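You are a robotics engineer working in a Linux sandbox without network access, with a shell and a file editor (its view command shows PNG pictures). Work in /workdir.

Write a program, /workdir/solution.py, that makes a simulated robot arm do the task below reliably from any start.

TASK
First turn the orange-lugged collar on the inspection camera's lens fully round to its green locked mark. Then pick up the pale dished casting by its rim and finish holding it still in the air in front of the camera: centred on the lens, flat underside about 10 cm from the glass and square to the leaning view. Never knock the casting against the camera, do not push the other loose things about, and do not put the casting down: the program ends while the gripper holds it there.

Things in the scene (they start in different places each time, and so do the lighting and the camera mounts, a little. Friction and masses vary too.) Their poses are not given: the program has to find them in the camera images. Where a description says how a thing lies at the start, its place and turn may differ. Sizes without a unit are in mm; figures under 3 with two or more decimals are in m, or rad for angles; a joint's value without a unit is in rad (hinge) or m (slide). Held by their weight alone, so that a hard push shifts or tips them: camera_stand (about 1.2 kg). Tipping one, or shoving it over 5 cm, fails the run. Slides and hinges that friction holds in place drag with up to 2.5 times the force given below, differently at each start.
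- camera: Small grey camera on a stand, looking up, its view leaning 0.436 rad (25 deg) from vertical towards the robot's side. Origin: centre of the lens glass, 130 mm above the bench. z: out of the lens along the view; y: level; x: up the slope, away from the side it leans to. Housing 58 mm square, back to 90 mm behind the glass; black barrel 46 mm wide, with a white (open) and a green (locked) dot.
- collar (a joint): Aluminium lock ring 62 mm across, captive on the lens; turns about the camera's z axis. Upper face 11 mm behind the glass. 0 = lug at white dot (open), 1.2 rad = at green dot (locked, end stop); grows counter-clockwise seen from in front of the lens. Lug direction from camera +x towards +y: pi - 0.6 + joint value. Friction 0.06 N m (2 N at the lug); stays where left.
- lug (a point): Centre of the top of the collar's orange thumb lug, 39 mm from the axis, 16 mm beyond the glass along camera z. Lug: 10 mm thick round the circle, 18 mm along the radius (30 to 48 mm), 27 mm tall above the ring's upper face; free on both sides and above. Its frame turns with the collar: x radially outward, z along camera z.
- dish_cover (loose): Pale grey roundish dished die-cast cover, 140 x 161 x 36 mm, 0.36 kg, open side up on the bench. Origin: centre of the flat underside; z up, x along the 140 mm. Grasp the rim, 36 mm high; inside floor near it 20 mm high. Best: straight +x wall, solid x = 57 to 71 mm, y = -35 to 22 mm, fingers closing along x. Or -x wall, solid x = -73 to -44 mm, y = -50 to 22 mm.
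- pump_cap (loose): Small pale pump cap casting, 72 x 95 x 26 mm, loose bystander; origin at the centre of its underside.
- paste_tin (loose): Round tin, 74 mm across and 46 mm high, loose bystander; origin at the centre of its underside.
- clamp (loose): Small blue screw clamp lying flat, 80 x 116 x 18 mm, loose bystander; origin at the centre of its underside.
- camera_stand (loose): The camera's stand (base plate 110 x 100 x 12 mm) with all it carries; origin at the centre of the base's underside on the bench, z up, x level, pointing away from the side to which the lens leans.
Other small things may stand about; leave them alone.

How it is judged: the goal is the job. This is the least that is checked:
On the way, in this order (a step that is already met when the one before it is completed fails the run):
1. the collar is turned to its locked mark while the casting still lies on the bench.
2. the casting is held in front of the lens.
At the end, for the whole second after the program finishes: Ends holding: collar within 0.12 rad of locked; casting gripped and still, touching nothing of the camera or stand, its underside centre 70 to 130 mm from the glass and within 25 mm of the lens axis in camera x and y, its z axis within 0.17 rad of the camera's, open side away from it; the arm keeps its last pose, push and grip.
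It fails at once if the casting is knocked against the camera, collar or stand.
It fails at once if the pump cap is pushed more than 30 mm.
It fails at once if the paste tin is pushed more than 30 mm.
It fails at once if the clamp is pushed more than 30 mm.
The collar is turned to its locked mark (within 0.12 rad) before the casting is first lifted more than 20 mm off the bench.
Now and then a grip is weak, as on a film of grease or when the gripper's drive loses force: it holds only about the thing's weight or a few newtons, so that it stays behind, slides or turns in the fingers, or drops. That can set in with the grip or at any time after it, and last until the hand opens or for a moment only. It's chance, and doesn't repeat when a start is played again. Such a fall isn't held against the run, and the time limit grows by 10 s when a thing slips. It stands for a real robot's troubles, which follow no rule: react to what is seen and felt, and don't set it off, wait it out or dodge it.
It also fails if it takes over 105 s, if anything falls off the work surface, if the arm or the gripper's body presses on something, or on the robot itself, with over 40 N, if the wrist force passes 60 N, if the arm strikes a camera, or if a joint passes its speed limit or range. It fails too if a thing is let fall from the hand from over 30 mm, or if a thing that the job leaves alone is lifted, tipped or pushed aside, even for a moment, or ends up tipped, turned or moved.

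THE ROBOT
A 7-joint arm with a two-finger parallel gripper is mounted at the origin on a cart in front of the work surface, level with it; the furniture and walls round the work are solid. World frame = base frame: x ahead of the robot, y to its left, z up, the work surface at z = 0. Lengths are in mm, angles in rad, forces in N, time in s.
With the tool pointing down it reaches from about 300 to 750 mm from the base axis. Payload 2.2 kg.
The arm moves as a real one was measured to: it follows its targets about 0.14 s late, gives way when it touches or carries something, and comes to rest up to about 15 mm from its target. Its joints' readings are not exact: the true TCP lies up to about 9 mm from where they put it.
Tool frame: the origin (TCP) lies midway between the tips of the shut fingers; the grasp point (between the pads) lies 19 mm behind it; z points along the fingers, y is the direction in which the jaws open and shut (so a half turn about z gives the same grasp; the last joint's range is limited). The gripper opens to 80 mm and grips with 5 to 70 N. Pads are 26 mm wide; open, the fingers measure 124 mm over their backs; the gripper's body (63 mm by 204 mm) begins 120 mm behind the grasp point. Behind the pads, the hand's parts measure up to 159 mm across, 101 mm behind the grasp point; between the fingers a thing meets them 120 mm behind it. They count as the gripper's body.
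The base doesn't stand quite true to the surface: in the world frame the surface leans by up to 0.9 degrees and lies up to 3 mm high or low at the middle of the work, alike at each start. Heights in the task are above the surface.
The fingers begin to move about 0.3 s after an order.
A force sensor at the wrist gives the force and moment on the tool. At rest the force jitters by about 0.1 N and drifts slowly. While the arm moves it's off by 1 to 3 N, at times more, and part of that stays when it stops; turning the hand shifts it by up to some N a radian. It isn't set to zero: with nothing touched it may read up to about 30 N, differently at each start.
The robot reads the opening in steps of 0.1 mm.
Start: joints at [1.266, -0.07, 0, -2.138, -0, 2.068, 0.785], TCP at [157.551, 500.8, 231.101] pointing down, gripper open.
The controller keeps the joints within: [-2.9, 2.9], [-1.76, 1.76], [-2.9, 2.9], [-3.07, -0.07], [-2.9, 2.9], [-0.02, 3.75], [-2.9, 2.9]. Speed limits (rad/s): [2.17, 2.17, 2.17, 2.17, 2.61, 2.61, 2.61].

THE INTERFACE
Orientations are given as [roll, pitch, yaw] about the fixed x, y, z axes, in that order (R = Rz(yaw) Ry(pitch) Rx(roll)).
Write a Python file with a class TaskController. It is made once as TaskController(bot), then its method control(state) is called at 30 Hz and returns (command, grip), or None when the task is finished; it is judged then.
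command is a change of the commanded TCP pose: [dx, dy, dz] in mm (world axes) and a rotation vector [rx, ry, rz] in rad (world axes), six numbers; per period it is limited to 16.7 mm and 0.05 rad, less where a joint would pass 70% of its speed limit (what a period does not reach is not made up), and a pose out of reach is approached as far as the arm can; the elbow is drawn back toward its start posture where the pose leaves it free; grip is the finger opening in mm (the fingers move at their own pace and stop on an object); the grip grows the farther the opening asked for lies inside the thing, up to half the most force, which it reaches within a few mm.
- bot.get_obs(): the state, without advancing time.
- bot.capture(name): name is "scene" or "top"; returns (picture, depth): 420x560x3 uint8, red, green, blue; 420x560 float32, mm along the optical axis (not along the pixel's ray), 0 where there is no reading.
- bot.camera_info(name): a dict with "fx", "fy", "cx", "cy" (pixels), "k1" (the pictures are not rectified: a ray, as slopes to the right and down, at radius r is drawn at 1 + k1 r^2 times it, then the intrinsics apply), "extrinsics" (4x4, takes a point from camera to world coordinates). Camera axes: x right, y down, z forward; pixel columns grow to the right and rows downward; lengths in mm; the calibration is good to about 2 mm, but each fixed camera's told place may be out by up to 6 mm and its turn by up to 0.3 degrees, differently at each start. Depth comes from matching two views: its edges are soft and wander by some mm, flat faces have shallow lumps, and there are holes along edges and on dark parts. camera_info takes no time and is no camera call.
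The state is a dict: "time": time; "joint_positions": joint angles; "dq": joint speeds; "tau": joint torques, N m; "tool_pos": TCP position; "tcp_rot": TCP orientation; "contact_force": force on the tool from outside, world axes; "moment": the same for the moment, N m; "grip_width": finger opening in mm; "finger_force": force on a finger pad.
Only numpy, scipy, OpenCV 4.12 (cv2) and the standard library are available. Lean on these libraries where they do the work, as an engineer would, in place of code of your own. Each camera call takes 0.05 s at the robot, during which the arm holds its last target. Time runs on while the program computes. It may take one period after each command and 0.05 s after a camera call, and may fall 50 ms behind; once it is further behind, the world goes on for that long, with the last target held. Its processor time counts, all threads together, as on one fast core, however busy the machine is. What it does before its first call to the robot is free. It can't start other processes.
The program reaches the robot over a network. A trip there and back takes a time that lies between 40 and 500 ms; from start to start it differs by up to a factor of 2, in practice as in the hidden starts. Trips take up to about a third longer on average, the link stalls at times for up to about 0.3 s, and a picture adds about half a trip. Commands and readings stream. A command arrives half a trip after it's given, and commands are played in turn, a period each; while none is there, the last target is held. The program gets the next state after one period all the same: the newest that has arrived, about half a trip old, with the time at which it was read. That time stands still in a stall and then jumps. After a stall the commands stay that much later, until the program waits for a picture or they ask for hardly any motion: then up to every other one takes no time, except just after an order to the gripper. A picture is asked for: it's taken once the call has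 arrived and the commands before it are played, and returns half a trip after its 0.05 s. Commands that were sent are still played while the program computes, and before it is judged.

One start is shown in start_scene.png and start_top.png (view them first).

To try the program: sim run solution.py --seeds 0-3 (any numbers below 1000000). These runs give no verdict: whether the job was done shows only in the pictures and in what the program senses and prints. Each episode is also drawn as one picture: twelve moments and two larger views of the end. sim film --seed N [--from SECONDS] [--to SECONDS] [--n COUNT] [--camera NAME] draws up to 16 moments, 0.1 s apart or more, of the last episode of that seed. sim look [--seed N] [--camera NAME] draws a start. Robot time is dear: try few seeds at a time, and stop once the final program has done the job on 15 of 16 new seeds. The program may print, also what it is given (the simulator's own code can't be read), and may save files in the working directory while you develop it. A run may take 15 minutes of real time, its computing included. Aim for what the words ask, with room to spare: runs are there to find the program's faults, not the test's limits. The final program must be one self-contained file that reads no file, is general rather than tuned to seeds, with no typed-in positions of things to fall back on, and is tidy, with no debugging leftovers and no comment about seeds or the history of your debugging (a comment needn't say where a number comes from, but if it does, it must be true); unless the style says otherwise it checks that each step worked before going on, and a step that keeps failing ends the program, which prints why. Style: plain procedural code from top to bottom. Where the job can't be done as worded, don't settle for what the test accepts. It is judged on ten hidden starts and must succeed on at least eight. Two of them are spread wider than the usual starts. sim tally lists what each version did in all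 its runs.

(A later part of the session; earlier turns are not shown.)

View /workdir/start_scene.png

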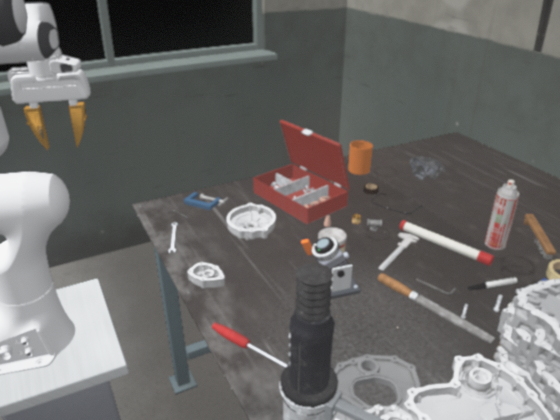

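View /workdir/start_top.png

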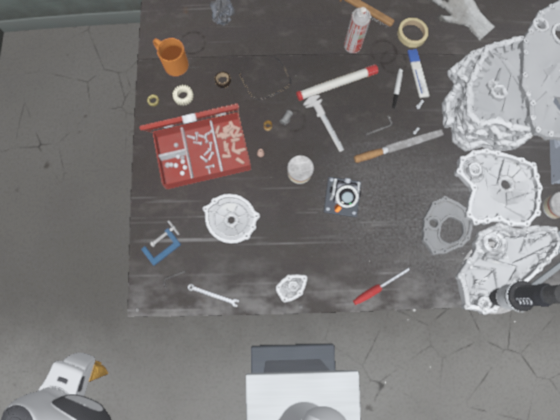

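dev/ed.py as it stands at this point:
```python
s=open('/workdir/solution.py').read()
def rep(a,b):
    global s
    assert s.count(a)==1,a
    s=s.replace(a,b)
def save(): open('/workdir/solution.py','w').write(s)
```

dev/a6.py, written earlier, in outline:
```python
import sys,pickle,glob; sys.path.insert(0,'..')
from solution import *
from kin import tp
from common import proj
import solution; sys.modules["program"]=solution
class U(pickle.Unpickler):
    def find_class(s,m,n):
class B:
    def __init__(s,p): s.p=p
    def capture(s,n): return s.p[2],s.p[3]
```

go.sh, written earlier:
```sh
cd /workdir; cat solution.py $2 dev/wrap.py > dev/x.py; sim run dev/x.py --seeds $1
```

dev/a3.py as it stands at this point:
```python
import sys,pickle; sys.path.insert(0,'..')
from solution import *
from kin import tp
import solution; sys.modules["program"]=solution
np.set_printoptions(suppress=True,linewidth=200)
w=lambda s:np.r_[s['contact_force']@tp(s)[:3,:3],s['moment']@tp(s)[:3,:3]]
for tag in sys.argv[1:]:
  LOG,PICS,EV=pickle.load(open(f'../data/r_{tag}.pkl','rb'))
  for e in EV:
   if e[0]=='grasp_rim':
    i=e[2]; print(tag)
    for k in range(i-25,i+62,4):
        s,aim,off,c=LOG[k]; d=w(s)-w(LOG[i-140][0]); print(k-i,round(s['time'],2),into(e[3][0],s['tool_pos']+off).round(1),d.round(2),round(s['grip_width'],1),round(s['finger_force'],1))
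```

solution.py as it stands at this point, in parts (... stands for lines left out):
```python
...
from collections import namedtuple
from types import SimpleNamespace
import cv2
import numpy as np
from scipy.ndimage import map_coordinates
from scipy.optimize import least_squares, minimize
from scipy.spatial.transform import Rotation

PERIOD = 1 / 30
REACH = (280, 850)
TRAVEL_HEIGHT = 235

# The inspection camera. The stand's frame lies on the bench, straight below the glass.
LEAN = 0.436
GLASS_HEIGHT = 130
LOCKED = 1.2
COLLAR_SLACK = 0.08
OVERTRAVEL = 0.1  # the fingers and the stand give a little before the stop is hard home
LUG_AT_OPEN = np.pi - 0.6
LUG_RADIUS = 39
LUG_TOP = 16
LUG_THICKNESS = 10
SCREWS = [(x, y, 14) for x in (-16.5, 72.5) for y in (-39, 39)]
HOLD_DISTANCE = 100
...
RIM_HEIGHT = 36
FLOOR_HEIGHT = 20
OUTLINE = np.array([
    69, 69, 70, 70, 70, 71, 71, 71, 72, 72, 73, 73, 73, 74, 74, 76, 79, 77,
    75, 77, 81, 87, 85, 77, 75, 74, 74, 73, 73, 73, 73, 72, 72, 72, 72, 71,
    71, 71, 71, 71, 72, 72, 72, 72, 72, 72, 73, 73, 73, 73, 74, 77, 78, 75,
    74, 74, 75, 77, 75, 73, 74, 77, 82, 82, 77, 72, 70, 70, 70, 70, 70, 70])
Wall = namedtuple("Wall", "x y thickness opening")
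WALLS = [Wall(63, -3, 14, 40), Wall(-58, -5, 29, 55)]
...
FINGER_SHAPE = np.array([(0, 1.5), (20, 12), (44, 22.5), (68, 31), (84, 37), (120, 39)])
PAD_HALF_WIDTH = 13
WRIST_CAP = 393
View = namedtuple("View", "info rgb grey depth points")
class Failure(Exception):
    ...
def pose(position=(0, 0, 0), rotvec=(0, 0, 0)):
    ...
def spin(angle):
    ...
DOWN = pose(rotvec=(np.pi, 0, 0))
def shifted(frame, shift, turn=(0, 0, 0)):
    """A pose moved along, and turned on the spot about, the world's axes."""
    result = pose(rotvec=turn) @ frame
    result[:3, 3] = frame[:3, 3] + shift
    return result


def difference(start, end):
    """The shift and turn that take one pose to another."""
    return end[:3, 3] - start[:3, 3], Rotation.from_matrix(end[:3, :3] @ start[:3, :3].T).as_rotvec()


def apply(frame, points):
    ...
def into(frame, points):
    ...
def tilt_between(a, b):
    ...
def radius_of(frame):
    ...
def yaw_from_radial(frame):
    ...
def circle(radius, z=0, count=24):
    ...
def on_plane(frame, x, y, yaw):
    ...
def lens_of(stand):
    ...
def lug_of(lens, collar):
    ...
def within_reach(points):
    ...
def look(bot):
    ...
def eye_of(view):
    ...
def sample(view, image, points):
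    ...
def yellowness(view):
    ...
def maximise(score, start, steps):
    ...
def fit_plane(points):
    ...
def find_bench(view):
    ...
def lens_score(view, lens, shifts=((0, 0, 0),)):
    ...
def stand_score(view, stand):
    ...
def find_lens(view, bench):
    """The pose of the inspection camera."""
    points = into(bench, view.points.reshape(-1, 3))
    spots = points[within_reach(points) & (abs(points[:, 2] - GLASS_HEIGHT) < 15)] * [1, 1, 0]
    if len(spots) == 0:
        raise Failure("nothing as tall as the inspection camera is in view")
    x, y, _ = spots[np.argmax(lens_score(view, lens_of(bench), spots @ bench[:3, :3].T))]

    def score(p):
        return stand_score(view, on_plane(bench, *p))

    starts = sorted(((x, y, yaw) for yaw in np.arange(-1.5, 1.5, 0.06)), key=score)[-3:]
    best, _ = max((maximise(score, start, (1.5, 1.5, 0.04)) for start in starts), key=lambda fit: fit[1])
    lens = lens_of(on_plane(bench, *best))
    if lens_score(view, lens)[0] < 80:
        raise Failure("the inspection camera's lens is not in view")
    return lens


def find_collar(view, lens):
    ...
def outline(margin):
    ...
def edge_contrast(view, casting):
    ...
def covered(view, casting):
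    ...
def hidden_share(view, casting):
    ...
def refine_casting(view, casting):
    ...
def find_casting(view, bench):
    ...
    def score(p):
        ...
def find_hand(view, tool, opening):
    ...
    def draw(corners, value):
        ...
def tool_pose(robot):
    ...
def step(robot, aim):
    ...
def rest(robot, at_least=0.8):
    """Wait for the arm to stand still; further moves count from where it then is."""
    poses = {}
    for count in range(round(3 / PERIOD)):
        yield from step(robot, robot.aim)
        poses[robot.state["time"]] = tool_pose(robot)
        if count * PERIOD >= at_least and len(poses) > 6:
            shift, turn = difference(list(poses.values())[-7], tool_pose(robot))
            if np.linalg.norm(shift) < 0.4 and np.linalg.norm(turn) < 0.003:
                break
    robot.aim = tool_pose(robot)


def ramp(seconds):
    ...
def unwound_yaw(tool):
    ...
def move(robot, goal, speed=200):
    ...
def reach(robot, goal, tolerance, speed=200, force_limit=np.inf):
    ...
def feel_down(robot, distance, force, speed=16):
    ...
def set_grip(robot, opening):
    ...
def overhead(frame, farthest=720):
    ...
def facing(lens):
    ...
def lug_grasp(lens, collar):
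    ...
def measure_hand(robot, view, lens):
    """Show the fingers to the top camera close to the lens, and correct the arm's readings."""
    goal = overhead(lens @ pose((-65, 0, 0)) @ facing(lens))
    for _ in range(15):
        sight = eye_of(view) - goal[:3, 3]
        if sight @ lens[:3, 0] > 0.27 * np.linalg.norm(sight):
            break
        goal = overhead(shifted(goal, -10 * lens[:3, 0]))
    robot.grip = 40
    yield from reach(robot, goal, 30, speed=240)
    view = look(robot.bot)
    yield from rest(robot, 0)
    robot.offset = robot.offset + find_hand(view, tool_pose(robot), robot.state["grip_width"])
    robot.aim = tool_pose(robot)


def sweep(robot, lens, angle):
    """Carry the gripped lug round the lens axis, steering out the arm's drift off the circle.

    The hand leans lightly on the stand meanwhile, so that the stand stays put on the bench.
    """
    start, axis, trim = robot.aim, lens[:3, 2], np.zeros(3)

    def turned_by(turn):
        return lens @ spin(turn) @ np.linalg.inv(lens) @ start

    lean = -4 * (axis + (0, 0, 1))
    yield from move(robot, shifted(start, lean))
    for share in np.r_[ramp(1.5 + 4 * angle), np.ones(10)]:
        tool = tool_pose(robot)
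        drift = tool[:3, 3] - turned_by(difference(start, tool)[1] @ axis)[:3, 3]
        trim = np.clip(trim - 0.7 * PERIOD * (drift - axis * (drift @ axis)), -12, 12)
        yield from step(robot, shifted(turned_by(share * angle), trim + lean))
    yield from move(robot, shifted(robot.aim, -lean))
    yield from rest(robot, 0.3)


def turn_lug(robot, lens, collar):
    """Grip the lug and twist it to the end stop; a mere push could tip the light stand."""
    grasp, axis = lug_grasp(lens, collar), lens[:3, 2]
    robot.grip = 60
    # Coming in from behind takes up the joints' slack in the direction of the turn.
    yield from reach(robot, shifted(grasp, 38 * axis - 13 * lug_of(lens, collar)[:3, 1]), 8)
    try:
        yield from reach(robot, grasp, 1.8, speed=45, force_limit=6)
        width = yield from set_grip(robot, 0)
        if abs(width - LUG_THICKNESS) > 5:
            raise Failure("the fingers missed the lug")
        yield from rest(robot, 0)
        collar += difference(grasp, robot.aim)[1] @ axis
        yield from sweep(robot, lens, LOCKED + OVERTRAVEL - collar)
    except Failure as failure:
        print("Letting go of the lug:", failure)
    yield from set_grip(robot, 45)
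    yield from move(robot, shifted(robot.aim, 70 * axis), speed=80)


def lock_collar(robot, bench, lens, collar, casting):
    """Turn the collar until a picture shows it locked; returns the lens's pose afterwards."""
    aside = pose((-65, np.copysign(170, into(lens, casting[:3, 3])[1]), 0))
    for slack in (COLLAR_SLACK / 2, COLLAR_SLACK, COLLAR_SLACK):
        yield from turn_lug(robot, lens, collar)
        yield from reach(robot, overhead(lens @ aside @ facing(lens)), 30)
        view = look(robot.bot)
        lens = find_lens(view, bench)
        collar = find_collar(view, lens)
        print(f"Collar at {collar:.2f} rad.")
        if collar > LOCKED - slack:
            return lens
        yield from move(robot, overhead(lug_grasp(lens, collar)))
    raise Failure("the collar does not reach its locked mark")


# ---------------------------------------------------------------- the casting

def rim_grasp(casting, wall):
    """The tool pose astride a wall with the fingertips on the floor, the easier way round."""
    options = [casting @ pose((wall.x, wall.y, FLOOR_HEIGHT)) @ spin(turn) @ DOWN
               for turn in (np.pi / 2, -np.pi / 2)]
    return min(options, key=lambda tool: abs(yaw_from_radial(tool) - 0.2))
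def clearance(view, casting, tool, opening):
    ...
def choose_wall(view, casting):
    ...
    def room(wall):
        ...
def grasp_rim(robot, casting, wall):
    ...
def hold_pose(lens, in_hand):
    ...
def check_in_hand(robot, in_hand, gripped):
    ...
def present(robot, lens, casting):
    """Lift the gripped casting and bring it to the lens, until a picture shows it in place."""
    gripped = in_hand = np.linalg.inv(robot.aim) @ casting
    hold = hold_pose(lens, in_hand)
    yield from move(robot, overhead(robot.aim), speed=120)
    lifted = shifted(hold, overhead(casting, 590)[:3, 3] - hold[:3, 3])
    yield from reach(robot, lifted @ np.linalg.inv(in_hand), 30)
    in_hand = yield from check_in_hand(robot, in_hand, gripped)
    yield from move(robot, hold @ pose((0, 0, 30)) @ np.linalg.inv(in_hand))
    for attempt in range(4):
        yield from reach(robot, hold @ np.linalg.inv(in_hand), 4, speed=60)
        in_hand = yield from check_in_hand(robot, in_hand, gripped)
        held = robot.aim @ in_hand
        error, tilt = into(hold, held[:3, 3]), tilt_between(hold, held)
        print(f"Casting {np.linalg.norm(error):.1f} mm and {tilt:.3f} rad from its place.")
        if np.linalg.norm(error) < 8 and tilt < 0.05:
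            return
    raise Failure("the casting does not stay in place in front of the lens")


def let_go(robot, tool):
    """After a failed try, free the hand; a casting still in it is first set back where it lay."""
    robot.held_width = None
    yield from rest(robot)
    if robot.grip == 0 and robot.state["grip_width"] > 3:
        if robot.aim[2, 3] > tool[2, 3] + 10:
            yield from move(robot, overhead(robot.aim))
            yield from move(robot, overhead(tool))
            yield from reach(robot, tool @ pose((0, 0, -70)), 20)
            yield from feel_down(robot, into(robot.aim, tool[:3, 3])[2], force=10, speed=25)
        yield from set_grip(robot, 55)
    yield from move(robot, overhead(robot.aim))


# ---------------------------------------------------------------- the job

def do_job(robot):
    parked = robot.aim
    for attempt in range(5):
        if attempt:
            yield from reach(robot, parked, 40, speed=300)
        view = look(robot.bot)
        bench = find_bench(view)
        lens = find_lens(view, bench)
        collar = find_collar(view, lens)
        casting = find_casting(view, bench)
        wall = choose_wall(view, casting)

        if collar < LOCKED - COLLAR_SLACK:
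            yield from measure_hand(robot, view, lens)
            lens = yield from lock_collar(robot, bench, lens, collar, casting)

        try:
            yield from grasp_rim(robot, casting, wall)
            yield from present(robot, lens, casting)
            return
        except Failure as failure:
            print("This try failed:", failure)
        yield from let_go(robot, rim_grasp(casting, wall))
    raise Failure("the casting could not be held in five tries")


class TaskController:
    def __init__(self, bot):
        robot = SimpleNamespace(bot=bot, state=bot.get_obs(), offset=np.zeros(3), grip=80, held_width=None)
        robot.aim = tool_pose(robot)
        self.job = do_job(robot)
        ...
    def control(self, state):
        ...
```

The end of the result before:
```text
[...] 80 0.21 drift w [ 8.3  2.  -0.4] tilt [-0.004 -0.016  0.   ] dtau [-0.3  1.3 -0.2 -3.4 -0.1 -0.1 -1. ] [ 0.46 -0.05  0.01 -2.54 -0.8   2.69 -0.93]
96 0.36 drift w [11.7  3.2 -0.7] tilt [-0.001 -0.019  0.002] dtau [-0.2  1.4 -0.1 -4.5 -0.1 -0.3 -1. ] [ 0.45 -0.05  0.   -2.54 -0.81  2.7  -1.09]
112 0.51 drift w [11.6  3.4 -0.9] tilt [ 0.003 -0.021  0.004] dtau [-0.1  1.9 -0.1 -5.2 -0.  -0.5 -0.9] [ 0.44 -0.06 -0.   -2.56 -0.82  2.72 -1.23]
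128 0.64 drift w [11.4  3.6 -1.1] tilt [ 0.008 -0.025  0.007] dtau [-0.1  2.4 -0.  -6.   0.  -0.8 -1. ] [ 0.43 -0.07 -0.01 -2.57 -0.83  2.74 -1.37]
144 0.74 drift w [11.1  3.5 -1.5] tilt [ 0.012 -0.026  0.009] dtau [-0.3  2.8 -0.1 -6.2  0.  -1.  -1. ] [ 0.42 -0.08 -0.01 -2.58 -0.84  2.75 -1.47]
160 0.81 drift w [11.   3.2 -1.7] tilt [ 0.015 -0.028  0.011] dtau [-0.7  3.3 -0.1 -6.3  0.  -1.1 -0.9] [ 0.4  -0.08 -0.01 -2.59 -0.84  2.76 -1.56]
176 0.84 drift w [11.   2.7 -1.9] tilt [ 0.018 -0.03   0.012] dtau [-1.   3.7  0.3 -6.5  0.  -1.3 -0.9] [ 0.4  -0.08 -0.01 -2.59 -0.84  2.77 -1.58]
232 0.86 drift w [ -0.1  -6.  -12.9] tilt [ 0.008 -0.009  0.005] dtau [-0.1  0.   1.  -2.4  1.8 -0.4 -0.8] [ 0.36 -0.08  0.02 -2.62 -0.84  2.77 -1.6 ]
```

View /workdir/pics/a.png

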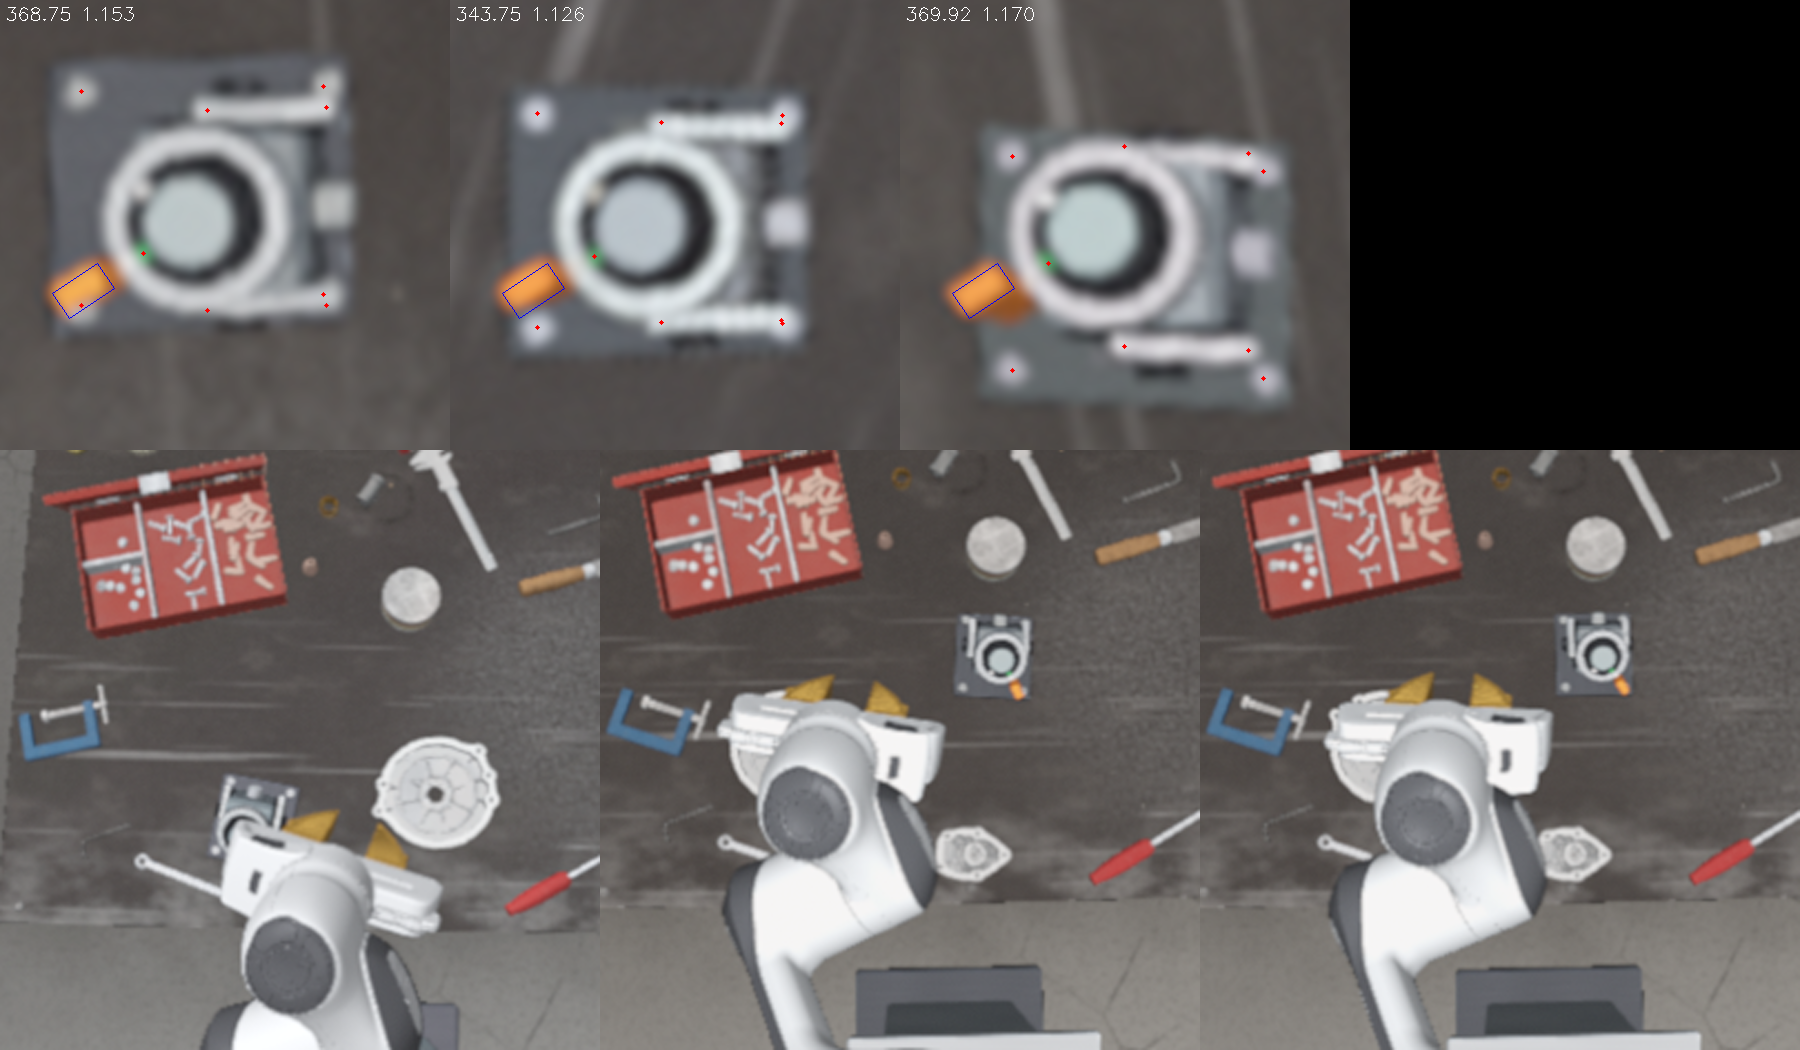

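```bash
cd /workdir/dev; python3 - <<'E'
from ed import *
import ed
def between(a,b,new):
    i=ed.s.index(a); j=ed.s.index(b,i); ed.s=ed.s[:i]+new+ed.s[j:]
between('def sweep','def turn_lug','''def sweep(robot, lens, angle):
    """Carry the gripped lug round the lens axis, steering out the arm's drift off the circle."""
    start, axis, trim = robot.aim, lens[:3, 2], np.zeros(3)
    inward = -start[:3, 3] * (1, 1, 0) / radius_of(start)

    def on_circle(turn):
        return lens @ spin(turn) @ np.linalg.inv(lens) @ start

    def ahead(turn):
        """The hand came in moving outward; where the circle runs inward, its slack must be taken up."""
        tool = on_circle(turn)
        heading = np.cross(axis, tool[:3, 3] - lens[:3, 3]) / LUG_RADIUS
        return shifted(tool, np.interp(heading @ inward, (-0.1, 0.2), (0, JOINT_SLACK)) * inward)

    yield from move(robot, ahead(0), speed=40)
    for share in np.r_[ramp(1.5 + 4 * angle), np.ones(10)]:
        tool = tool_pose(robot)
        drift = tool[:3, 3] - on_circle(difference(start, tool)[1] @ axis)[:3, 3]
        trim = np.clip(trim - 0.7 * PERIOD * (drift - axis * (drift @ axis)), -12, 12)
        yield from step(robot, shifted(ahead(share * angle), trim))
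    yield from rest(robot, 0.3)


''')
rep('TRAVEL_HEIGHT = 235\n','TRAVEL_HEIGHT = 235\nJOINT_SLACK = 11  # how far a target must reverse before the sticking joints follow\n')
rep('    aside = pose((-65, np.copysign(170, into(lens, casting[:3, 3])[1]), 0))\n','    aside = spin(np.copysign(240 / radius_of(lens), casting[1, 3] - lens[1, 3]))\n')
rep('overhead(lens @ aside @ facing(lens))','overhead(aside @ lens @ pose((-65, 0, 0)) @ facing(lens))')
save()
E
cat > a8.py <<'E'
from a6 import *
for tag in sys.argv[1:]:
    LOG,PICS,EV=U(open(f'../data/r_{tag}.pkl','rb')).load(); _,i,j,(L,ang)=[e for e in EV if e[0]=='sweep'][0]; off=LOG[i][2]; S=shifted(tp(LOG[i][0]),off); print(tag)
    r=S[:3,3]*(1,1,0)/radius_of(S); M=np.array([r,np.cross((0,0,1),r),(0,0,1)]); D=[]
    for k in list(range(i,j,20))+[j+45]:
        s=LOG[k][0];T=shifted(tp(s),off); t=difference(S,T)[1]@L[:3,2]; G=L@spin(t)@np.linalg.inv(L)@S; sh,tn=difference(G,T); D.append([t,*(M@sh)])
    print(np.array(D).T.round(1))
E
bash go.sh 4,7,8,11 | grep -e seed -e lens -e ollar -e Giv -e Done -e fail; python3 a8.py 369.92 368.75 343.75 345.57
```

```text
seed 4: ran (92.57 s, 1.14 s of it while the program computed)
       0 find_lens [509.7 198.6 122.8] yaw -0.301
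       0 find_collar 0.43
       23.8 find_lens [513.1 195.1 122.8] yaw -0.210
       23.8 find_collar 1.186
    Collar at 1.19 rad.
    This try failed: the casting slipped in the fingers
       44.6 find_lens [513.  195.1 122.7] yaw -0.208
       44.6 find_collar 1.183
    This try failed: the casting slipped in the fingers
       64.4 find_lens [513.  195.1 123. ] yaw -0.208
       64.4 find_collar 1.183
    Done: the collar is locked and the casting is held in front of the lens.
seed 7: ran (56.71 s, 0.53 s of it while the program computed)
       0 find_lens [598.8 -33.8 128.2] yaw -0.192
       0 find_collar 0.085
       29.8 find_lens [601.4 -34.8 128.2] yaw -0.092
       29.8 find_collar 1.171
    Collar at 1.17 rad.
    Done: the collar is locked and the casting is held in front of the lens.
seed 8: ran (71.37 s, 0.69 s of it while the program computed)
       0 find_lens [554.2 143.4 134.5] yaw 0.204
       0 find_collar 0.069
       25.8 find_lens [555.3 140.4 134.5] yaw 0.289
       25.8 find_collar 1.16
    Collar at 1.16 rad.
       46.7 find_lens [556.7 138.8 134.5] yaw 0.357
       46.7 find_collar 1.188
    Collar at 1.19 rad.
    Done: the collar is locked and the casting is held in front of the lens.
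seed 11: ran (29.02 s, 0.47 s of it while the program computed)
       0 find_lens [418.3 180.3 129.1] yaw -0.324
       0 find_collar 0.073
       25.7 find_lens [411.7 174.8 129.2] yaw -0.176
    Giving up: the collar's lug is not in view
seed 4 drawn, picture: /workdir/pics/film_36_4.png
seed 7 drawn, picture: /workdir/pics/film_36_7.png
seed 8 drawn, picture: /workdir/pics/film_36_8.png
seed 11 drawn, picture: /workdir/pics/film_36_11.png
369.92
[[ 0.   0.   0.   0.   0.2  0.3  0.5  0.7  0.8  0.8  0.8]
 [-0.   0.   0.1  0.8  0.9  1.1  1.1  1.3  2.6  3.4  1.2]
 [ 0.  -0.   0.1  0.7  0.9  1.3  1.7  1.1 -0.6 -1.5 -5. ]
 [-0.   0.  -0.1 -0.1 -0.2 -0.4 -0.6 -0.8 -1.2 -1.3 -3.2]]
368.75
[[ 0.   0.  -0.   0.   0.1  0.3  0.5  0.7  0.9  1.   1.1  1.2  1.2]
 [ 0.   0.  -0.1  0.4  1.9  2.6  2.4  3.2  3.1  2.3  1.2  0.6  0.2]
 [-0.   0.  -0.   0.3  0.7  1.2  1.6  1.5  1.5  1.3  0.9  0.7 -0.7]
 [ 0.   0.  -0.1  0.   0.  -0.1 -0.3 -0.4 -0.8 -1.1 -1.5 -1.7 -1.8]]
343.75
[[ 0.   0.   0.   0.   0.1  0.3  0.5  0.7  0.9  1.   1.1  1.2  1.2]
 [-0.   0.  -0.   0.5  1.9  2.6  2.9  3.3  2.5  1.1 -0.1 -0.4 -0.7]
 [-0.   0.   0.1  0.2 -1.  -1.4 -1.3 -1.5 -1.5 -1.3 -0.9 -0.4  4.5]
 [-0.   0.  -0.1  0.   0.1  0.1  0.1  0.1 -0.3 -0.6 -0.8 -1.  -1.4]]
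345.57
[[ 0.   0.   0.   0.   0.1  0.3  0.4  0.7  0.8  1.   1.1  1.2  1.2]
 [ 0.   0.  -0.1  0.5  0.5  0.  -0.6 -1.6 -2.9 -3.9 -5.4 -5.7 -5.1]
 [ 0.   0.   0.   0.3  0.2  0.1  0.   0.2  0.3  0.3  0.5  1.   3.3]
 [ 0.  -0.  -0.2 -0.1 -0.1 -0.   0.1 -0.1 -0.4 -0.8 -1.2 -1.5 -0.8]]
```

```bash
cd /workdir/dev; python3 - <<'E'
from a6 import *
b=[]
for tag in('345.57','369.92','343.75'):
    LOG,PICS,EV=U(open(f'../data/r_{tag}.pkl','rb')).load()
    b.append(np.hstack([cv2.resize(p[2][130:400,120:390,::-1],(500,500),interpolation=cv2.INTER_CUBIC) for p in(PICS[1],PICS[2])]).transpose(1,0,2).transpose(1,0,2))
cv2.imwrite('../pics/a.png',np.vstack(b))
E
```

View /workdir/pics/a.png

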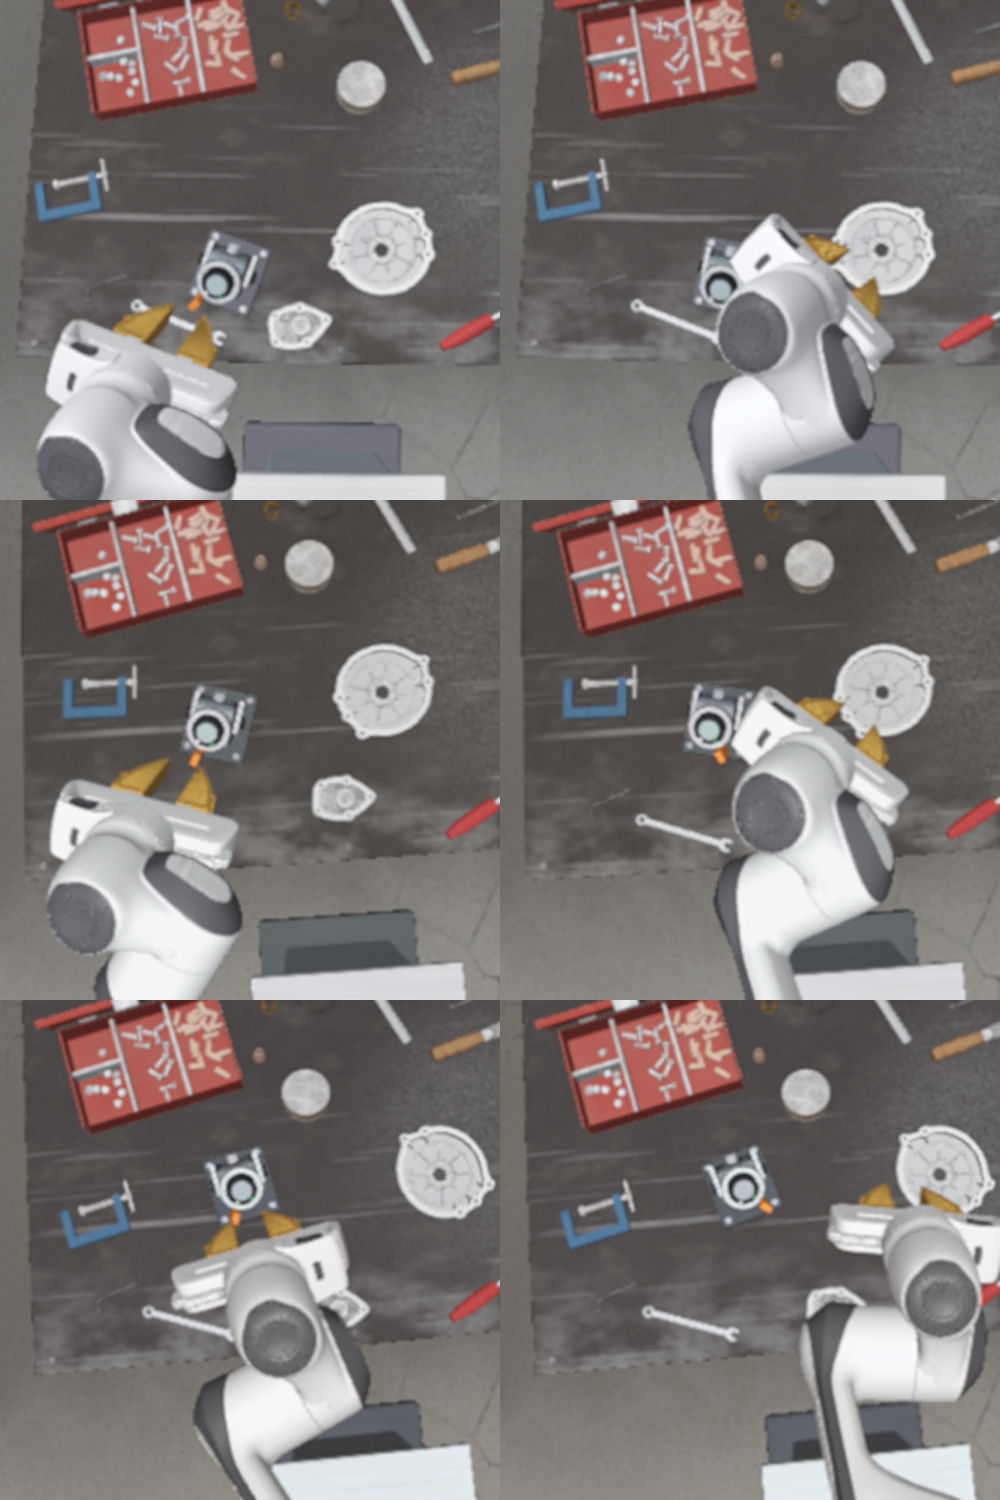

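```bash
cd /workdir/dev; python3 - <<'E'
from ed import *
import ed
def between(a,b,new):
    i=ed.s.index(a); j=ed.s.index(b,i); ed.s=ed.s[:i]+new+ed.s[j:]
between('def lock_collar','# ---------------------------------------------------------------- the casting','''def read_collar(view, bench):
    lens = find_lens(view, bench)
    return lens, find_collar(view, lens)


def lock_collar(robot, bench, lens, collar, next_grasp):
    """Turn the collar until a picture shows it locked; returns the lens's pose afterwards."""
    towards_casting = spin(np.copysign(280 / radius_of(lens), next_grasp[1, 3] - lens[1, 3]))
    aside = overhead(placed(next_grasp, towards_casting @ lens))
    for slack in (0.7 * COLLAR_SLACK, COLLAR_SLACK, COLLAR_SLACK):
        yield from turn_lug(robot, lens, collar)
        yield from reach(robot, aside, 30)
        try:
            lens, collar = read_collar(look(robot.bot), bench)
        except Failure as failure:
            print("Moving right out of the way:", failure)
            yield from reach(robot, robot.parked, 40, speed=280)
            lens, collar = read_collar(look(robot.bot), bench)
        print(f"Collar at {collar:.2f} rad.")
        if collar > LOCKED - slack:
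            return lens
        yield from move(robot, overhead(lug_grasp(lens, collar)))
    raise Failure("the collar does not reach its locked mark")


''')
rep('''def difference(start, end):''','''def placed(frame, at):
    """One pose's orientation at another's position."""
    return shifted(frame, at[:3, 3] - frame[:3, 3])


def difference(start, end):''')
rep("shifted(hold, overhead(casting, 590)[:3, 3] - hold[:3, 3])","placed(hold, overhead(casting, 590))")
rep('''    lens = lens_of(on_plane(bench, *best))
    if lens_score(view, lens)[0] < 80:
        raise Failure("the inspection camera's lens is not in view")
''','''    lens = lens_of(on_plane(bench, *best))
    arm = (into(bench, view.points)[..., 2] > TRAVEL_HEIGHT).astype(np.float32)
    if lens_score(view, lens)[0] < 80 or sample(view, arm, apply(lens, circle(52))).max() > 0.5:
        raise Failure("the inspection camera is not in clear view")
''')
between('def do_job','class TaskController','''def do_job(robot):
    for attempt in range(5):
        if attempt:
            yield from reach(robot, robot.parked, 40, speed=280)
        view = look(robot.bot)
        bench = find_bench(view)
        lens, collar = read_collar(view, bench)
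        casting = find_casting(view, bench)
        wall = choose_wall(view, casting)
        grasp = rim_grasp(casting, wall)

        if collar < LOCKED - COLLAR_SLACK:
            yield from measure_hand(robot, view, lens)
            lens = yield from lock_collar(robot, bench, lens, collar, grasp)

        try:
            yield from grasp_rim(robot, casting, wall)
            yield from present(robot, lens, casting)
            return
        except Failure as failure:
            print("This try failed:", failure)
        yield from let_go(robot, grasp)
    raise Failure("the casting could not be held in five tries")


''')
rep("robot.aim = tool_pose(robot)\n        self.job","robot.aim = robot.parked = tool_pose(robot)\n        self.job")
save()
E
bash go.sh 11,16-20 | grep -v -e drawn -e measure_hand -e choose_wall.*63 -e 'seen tilt'
```

```text
seed 11: ran (71.74 s, 0.65 s of it while the program computed)
  peaks (forces smoothed over 0.04 s; joint_speed as a share of its limit): {'wrist_N': 6.95, 'joint_speed': 0.48}
  printed:
       0 find_lens [418.3 180.3 129.1] yaw -0.324
       0 find_collar 0.073
       0 find_casting [483.3 -63.8  -0.9] yaw 0.045
       5.5 find_hand [-11.894   2.413  -8.547]
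       20.4 sweep dFmax [3.9 5.5 4.1] w 7.2 ff 35.1 q [ 0.5 -0.3  0.  -2.7 -0.4  2.5 -1.8]
       26.8 find_lens [411.9 174.5 129.2] yaw -0.174
       26.8 find_collar 1.118
    Collar at 1.12 rad.
       40.3 sweep dFmax [1.3 1.  2.7] w 7.2 ff 35.1 q [ 0.4 -0.3  0.1 -2.7 -0.4  2.5 -2. ]
       46.4 find_lens [414.2 170.3 129.2] yaw -0.093
       46.4 find_collar 1.192
    Collar at 1.19 rad.
       56.1 grasp_rim at [63.6 -3.7 13.1] w 12.0 ff 35.1 q [-0.1  0.4  0.  -2.2 -0.   2.5 -0.9]
       62.5 check_in_hand inhand [  9.7 -65.6  16.9] tilt [0.001 0.005] w 12.1 ff 35.0 q [-0.3 -0.4  0.  -2.7  0.1  2.6  0.5]
       69.4 check_in_hand inhand [  6.8 -62.9  16.2] tilt [0.001 0.005] w 12.1 ff 35.0 q [ 0.  -1.   0.4 -2.9  0.3  2.4  1.1]
    Casting 3.8 mm and 0.008 rad from its place.
    Done: the collar is locked and the casting is held in front of the lens.
       tag 345.57 qmin [-0.29 -1.06 -0.25 -2.95 -0.62  2.01 -2.06] qmax [ 1.27  0.36  0.44 -1.98  0.25  2.71  1.08]
seed 16: ran (50.41 s, 0.42 s of it while the program computed)
  peaks (forces smoothed over 0.04 s; joint_speed as a share of its limit): {'wrist_N': 6.47, 'joint_speed': 0.54}
  printed:
       0 find_lens [ 588.9 -146.5  132. ] yaw -0.091
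       0 find_collar 0.131
       0 find_casting [593.   64.2   0.7] yaw -2.860
       6.2 find_hand [-5.44  -0.992 -5.229]
       20.7 sweep dFmax [2.5 5.8 2.3] w 7.4 ff 35.1 q [-0.3  0.1  0.  -2.5  0.4  3.  -0.4]
       26.2 find_lens [ 590.7 -147.9  132. ] yaw -0.010
       26.2 find_collar 1.193
    Collar at 1.19 rad.
       35.4 grasp_rim at [60.9 -0.7 14.6] w 12.0 ff 35.0 q [ 0.1  0.3  0.  -2.3 -0.   2.6 -1. ]
       41.3 check_in_hand inhand [-6.6 61.4 16.5] tilt [-0.01   0.007] w 12.0 ff 35.0 q [ 0.1 -0.2  0.2 -2.4 -0.2  2.6  0.7]
       48.3 check_in_hand inhand [-4.1 63.3 18.7] tilt [-0.01   0.007] w 12.0 ff 35.0 q [-0.1 -0.3 -0.1 -2.6  0.   2.7  0. ]
    Casting 4.8 mm and 0.006 rad from its place.
    Done: the collar is locked and the casting is held in front of the lens.
       tag 341.14 qmin [-0.32 -0.72 -0.51 -2.77 -0.42  1.96 -0.96] qmax [ 1.27  0.31  0.23 -1.77  0.37  2.99  1.04]
seed 17: ran (52.63 s, 0.47 s of it while the program computed)
  peaks (forces smoothed over 0.04 s; joint_speed as a share of its limit): {'wrist_N': 7.48, 'joint_speed': 0.55}
  printed:
       0 find_lens [583.4 222.  128.5] yaw -0.101
       0 find_collar 0.225
       0 find_casting [ 508.1 -107.9    0. ] yaw -2.570
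       5.9 find_hand [-8.82   6.442 -6.954]
       19.7 sweep dFmax [2.6 2.6 4.9] w 7.6 ff 35.1 q [ 0.4  0.1 -0.1 -2.4 -0.6  2.8 -2. ]
       29.2 find_lens [587.7 219.  128.5] yaw 0.000
       29.2 find_collar 1.183
    Collar at 1.18 rad.
       38.9 grasp_rim at [60.3 -1.6 14.1] w 12.0 ff 35.0 q [-0.3  0.2 -0.  -2.4  0.   2.6  1.5]
       44.4 check_in_hand inhand [  8.6 -67.9  18.7] tilt [ 0.005 -0.01 ] w 12.0 ff 35.0 q [-0.2 -0.4 -0.2 -2.6  0.2  2.6  0.7]
       50.5 check_in_hand inhand [  6.7 -62.1  17.4] tilt [ 0.005 -0.01 ] w 12.0 ff 35.0 q [ 0.1 -0.3  0.2 -2.6 -0.1  2.7  1.7]
    Casting 4.4 mm and 0.009 rad from its place.
    Done: the collar is locked and the casting is held in front of the lens.
       tag 365.30 qmin [-0.29 -0.49 -0.37 -2.68 -0.65  1.95 -2.14] qmax [ 1.27  0.24  0.44 -1.71  0.2   2.85  1.7 ]
seed 18: ran (54.82 s, 0.49 s of it while the program computed)
  peaks (forces smoothed over 0.04 s; joint_speed as a share of its limit): {'wrist_N': 6.0, 'joint_speed': 0.49}
  printed:
       0 find_lens [ 594.9 -186.8  126.4] yaw -0.283
       0 find_collar 0.273
       0 find_casting [534.6 211.4  -3.1] yaw 1.157
       6.9 find_hand [  1.024   9.085 -11.09 ]
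       21.6 sweep dFmax [2.  1.  3.2] w 7.4 ff 35.1 q [-0.4  0.1  0.1 -2.5  0.2  3.  -0.1]
       27.5 find_lens [ 596.2 -187.5  126.3] yaw -0.220
       27.5 find_collar 1.22
    Collar at 1.22 rad.
       39.1 grasp_rim at [63.6 -5.2 13. ] w 12.0 ff 35.0 q [ 0.4  0.5  0.  -2.  -0.   2.4  1.7]
       44.6 check_in_hand inhand [-4.6 65.1 15.7] tilt [ 0.011 -0.001] w 12.0 ff 35.1 q [ 0.5 -0.1  0.1 -2.3 -0.4  2.4  1.4]
       52.5 check_in_hand inhand [-5.2 61.2 18.1] tilt [0.015 0.003] w 12.0 ff 35.1 q [-0.1 -0.3 -0.1 -2.6 -0.1  2.7  0.2]
    Casting 4.1 mm and 0.002 rad from its place.
    Done: the collar is locked and the casting is held in front of the lens.
       tag 339.39 qmin [-0.41 -0.8  -0.45 -2.82 -0.5   1.94 -0.14] qmax [ 1.27  0.49  0.26 -1.74  0.16  2.99  1.66]
seed 19: ran (52.92 s, 0.53 s of it while the program computed)
  peaks (forces smoothed over 0.04 s; joint_speed as a share of its limit): {'wrist_N': 7.3, 'joint_speed': 0.44}
  printed:
       0 find_lens [477.5 -48.9 123.8] yaw -0.308
       0 find_collar 0.053
       0 find_casting [535.4 213.7  -6.7] yaw -1.145
       6.7 find_hand [  1.667  10.452 -10.881]
       21.6 sweep dFmax [3.8 2.1 5.9] w 7.5 ff 35.0 q [-0.1 -0.3 -0.  -2.8 -0.4  2.8  0.6]
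       28.7 find_lens [478.  -51.1 123.8] yaw -0.210
       28.7 find_collar 1.185
    Collar at 1.18 rad.
       38.3 grasp_rim at [63.7 -1.7 16.6] w 12.0 ff 35.0 q [ 0.3  0.4 -0.  -2.1  0.   2.5  0.6]
       43.6 check_in_hand inhand [  5.6 -62.5  17.7] tilt [0.005 0.006] w 12.0 ff 35.0 q [ 0.2 -0.3  0.1 -2.5 -0.3  2.5  1.5]
       50.8 check_in_hand inhand [  7.8 -63.7  18.1] tilt [0.005 0.006] w 12.0 ff 35.0 q [-0.1 -0.8 -0.2 -2.9 -0.2  2.6  0.8]
    Casting 1.7 mm and 0.002 rad from its place.
    Done: the collar is locked and the casting is held in front of the lens.
       tag 349.93 qmin [-0.18 -0.86 -0.3  -2.89 -0.5   2.    0.51] qmax [ 1.27  0.39  0.22 -1.93  0.03  2.86  1.69]
seed 20: ran (54.59 s, 0.47 s of it while the program computed)
  peaks (forces smoothed over 0.04 s; joint_speed as a share of its limit): {'wrist_N': 7.98, 'joint_speed': 0.66}
  printed:
       0 find_lens [ 621.8 -113.5  133. ] yaw 0.020
       0 find_collar 0.307
       0 find_casting [536.3 101.9   2.1] yaw 1.120
       6.8 find_hand [-2.241 -1.041 -2.304]
       21.1 sweep dFmax [4.4 4.6 2.3] w 7.6 ff 35.1 q [-0.3  0.1  0.1 -2.4  0.4  2.9 -0.5]
       28.4 find_lens [ 623.5 -115.7  133. ] yaw 0.105
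       28.4 find_collar 1.196
    Collar at 1.20 rad.
       38.5 grasp_rim at [64.5 -4.9 16.1] w 12.0 ff 35.0 q [ 0.3  0.4  0.  -2.1 -0.   2.5  1.5]
       44.5 check_in_hand inhand [-4.1 64.2 17.5] tilt [ 0.008 -0.006] w 12.0 ff 35.0 q [ 0.3 -0.3  0.  -2.6 -0.2  2.6  0.7]
       52.3 check_in_hand inhand [-1.9 61.8 18. ] tilt [ 0.008 -0.006] w 12.0 ff 35.0 q [-0.  -0.3 -0.1 -2.5  0.1  2.7 -0.1]
    Casting 2.9 mm and 0.005 rad from its place.
    Done: the collar is locked and the casting is held in front of the lens.
       tag 374.91 qmin [-0.34 -0.6  -0.55 -2.69 -0.36  1.95 -0.52] qmax [ 1.27  0.43  0.26 -1.68  0.38  2.95  1.52]
6 run
```

```bash
cd /workdir/dev; python3 - <<'E'
from ed import *
rep('JOINT_SLACK = 11  # how far a target must reverse before the sticking joints follow\n','')
rep('''    inward = -start[:3, 3] * (1, 1, 0) / radius_of(start)
''','''    inward = -start[:3, 3] * (1, 1, 0) / radius_of(start)
    slack = np.interp(radius_of(start), (400, 500), (6, 11))  # of the sticking shoulder and elbow
''')
rep('(0, JOINT_SLACK)','(0, slack)')
rep('''            yield from move(robot, overhead(robot.aim))
            yield from move(robot, overhead(tool))
''','''            yield from move(robot, shifted(overhead(robot.aim), (0, 0, 40)))
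            yield from move(robot, overhead(tool))
''')
save()
E
cat > inj1.py <<'E'
_c=check_in_hand; _n=[0]
def check_in_hand(robot,a,b):
    r=yield from _c(robot,a,b); _n[0]+=1
    if _n[0]==2: raise Failure('INJECTED askew')
    return r
E
cat > inj2.py <<'E'
_c=check_in_hand; _n=[0]
def check_in_hand(robot,a,b):
    r=yield from _c(robot,a,b); _n[0]+=1
    if _n[0]==1:
        robot.grip=13.5
        for i in range(12): yield from step(robot,robot.aim)
        robot.grip=0
    return r
E
bash go.sh 11 dev/inj1.py | grep -v -e 'seen tilt';  bash go.sh 16 dev/inj2.py | grep -v -e 'seen tilt'
```

```text
seed 11: stopped at 105.01 s: out of time (105.01 s, 1.02 s of it while the program computed)
  peaks (forces smoothed over 0.04 s; joint_speed as a share of its limit): {'wrist_N': 6.43, 'joint_speed': 0.58}
  printed:
       0 find_lens [418.3 180.3 129.1] yaw -0.324
       0 find_collar 0.073
       0 find_casting [483.3 -63.8  -0.9] yaw 0.045
       0 choose_wall Wall(x=63, y=-3, thickness=14, opening=40)
       5.5 find_hand [-11.461   2.265  -8.346]
       5.5 measure_hand  w 40.0 ff 0.0 q [ 0.8 -0.5 -0.1 -2.7 -0.6  2.3 -1. ]
       20.3 sweep dFmax [3.8 5.4 5.4] w 7.2 ff 35.1 q [ 0.5 -0.3  0.  -2.7 -0.4  2.5 -1.8]
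       26.7 find_lens [412.6 175.  129.2] yaw -0.180
       26.7 find_collar 1.121
    Collar at 1.12 rad.
       40.1 sweep dFmax [0.9 1.5 1.8] w 7.3 ff 35.1 q [ 0.4 -0.3  0.1 -2.7 -0.4  2.5 -2. ]
       46.3 find_lens [415.1 170.6 129.2] yaw -0.100
       46.3 find_collar 1.192
    Collar at 1.19 rad.
    The grip feels weak; gripping again.
       59.2 grasp_rim at [64.4 -3.5 13. ] w 11.5 ff 35.1 q [-0.1  0.4  0.  -2.2 -0.   2.5 -0.9]
       65.6 check_in_hand inhand [  8.  -65.7  17.8] tilt [0.    0.009] w 11.5 ff 35.3 q [-0.3 -0.5  0.  -2.7  0.1  2.6  0.5]
    This try failed: INJECTED askew
       86.6 let_go  w 55.0 ff 0.0 q [-0.1  0.2 -0.  -2.1  0.   2.2 -0.9]
       90.6 find_lens [415.1 170.6 129.1] yaw -0.100
       90.6 find_collar 1.193
       90.6 find_casting [484.3 -46.8  -1. ] yaw -0.023
       90.6 choose_wall Wall(x=63, y=-3, thickness=14, opening=40)
seed 11 drawn, picture: /workdir/pics/film_43_11.png
1 run
seed 16: ran (51.25 s, 0.51 s of it while the program computed)
  peaks (forces smoothed over 0.04 s; joint_speed as a share of its limit): {'wrist_N': 7.12, 'joint_speed': 0.53}
  printed:
       0 find_lens [ 588.9 -146.5  132. ] yaw -0.091
       0 find_collar 0.131
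       0 find_casting [593.   64.2   0.7] yaw -2.860
       0 choose_wall Wall(x=63, y=-3, thickness=14, opening=40)
       6.2 find_hand [-5.802 -0.452 -4.317]
       6.2 measure_hand  w 40.0 ff 0.0 q [ 0.1 -0.4 -0.4 -2.6 -0.1  2.7  0.7]
       20.8 sweep dFmax [2.4 5.7 2.3] w 7.5 ff 35.1 q [-0.3  0.1  0.  -2.5  0.4  3.  -0.4]
       26.2 find_lens [ 590.6 -148.4  132. ] yaw -0.006
       26.2 find_collar 1.184
    Collar at 1.18 rad.
       35.4 grasp_rim at [61.  -0.7 14.9] w 12.0 ff 35.0 q [ 0.1  0.3  0.  -2.3 -0.   2.6 -1. ]
       41.7 check_in_hand inhand [-6.6 61.5 16.5] tilt [-0.01   0.007] w 12.0 ff 35.0 q [ 0.1 -0.2  0.2 -2.4 -0.2  2.6  0.7]
       49.1 check_in_hand inhand [-6.5 60.6 21.3] tilt [-0.008  0.015] w 12.4 ff 34.8 q [-0.1 -0.3 -0.1 -2.6  0.1  2.7  0. ]
    Casting 4.6 mm and 0.003 rad from its place.
    Done: the collar is locked and the casting is held in front of the lens.
       tag 341.14 qmin [-0.33 -0.72 -0.51 -2.77 -0.42  1.97 -0.96] qmax [ 1.27  0.31  0.23 -1.77  0.38  2.99  1.03]
seed 16 drawn, picture: /workdir/pics/film_44_16.png
1 run
```

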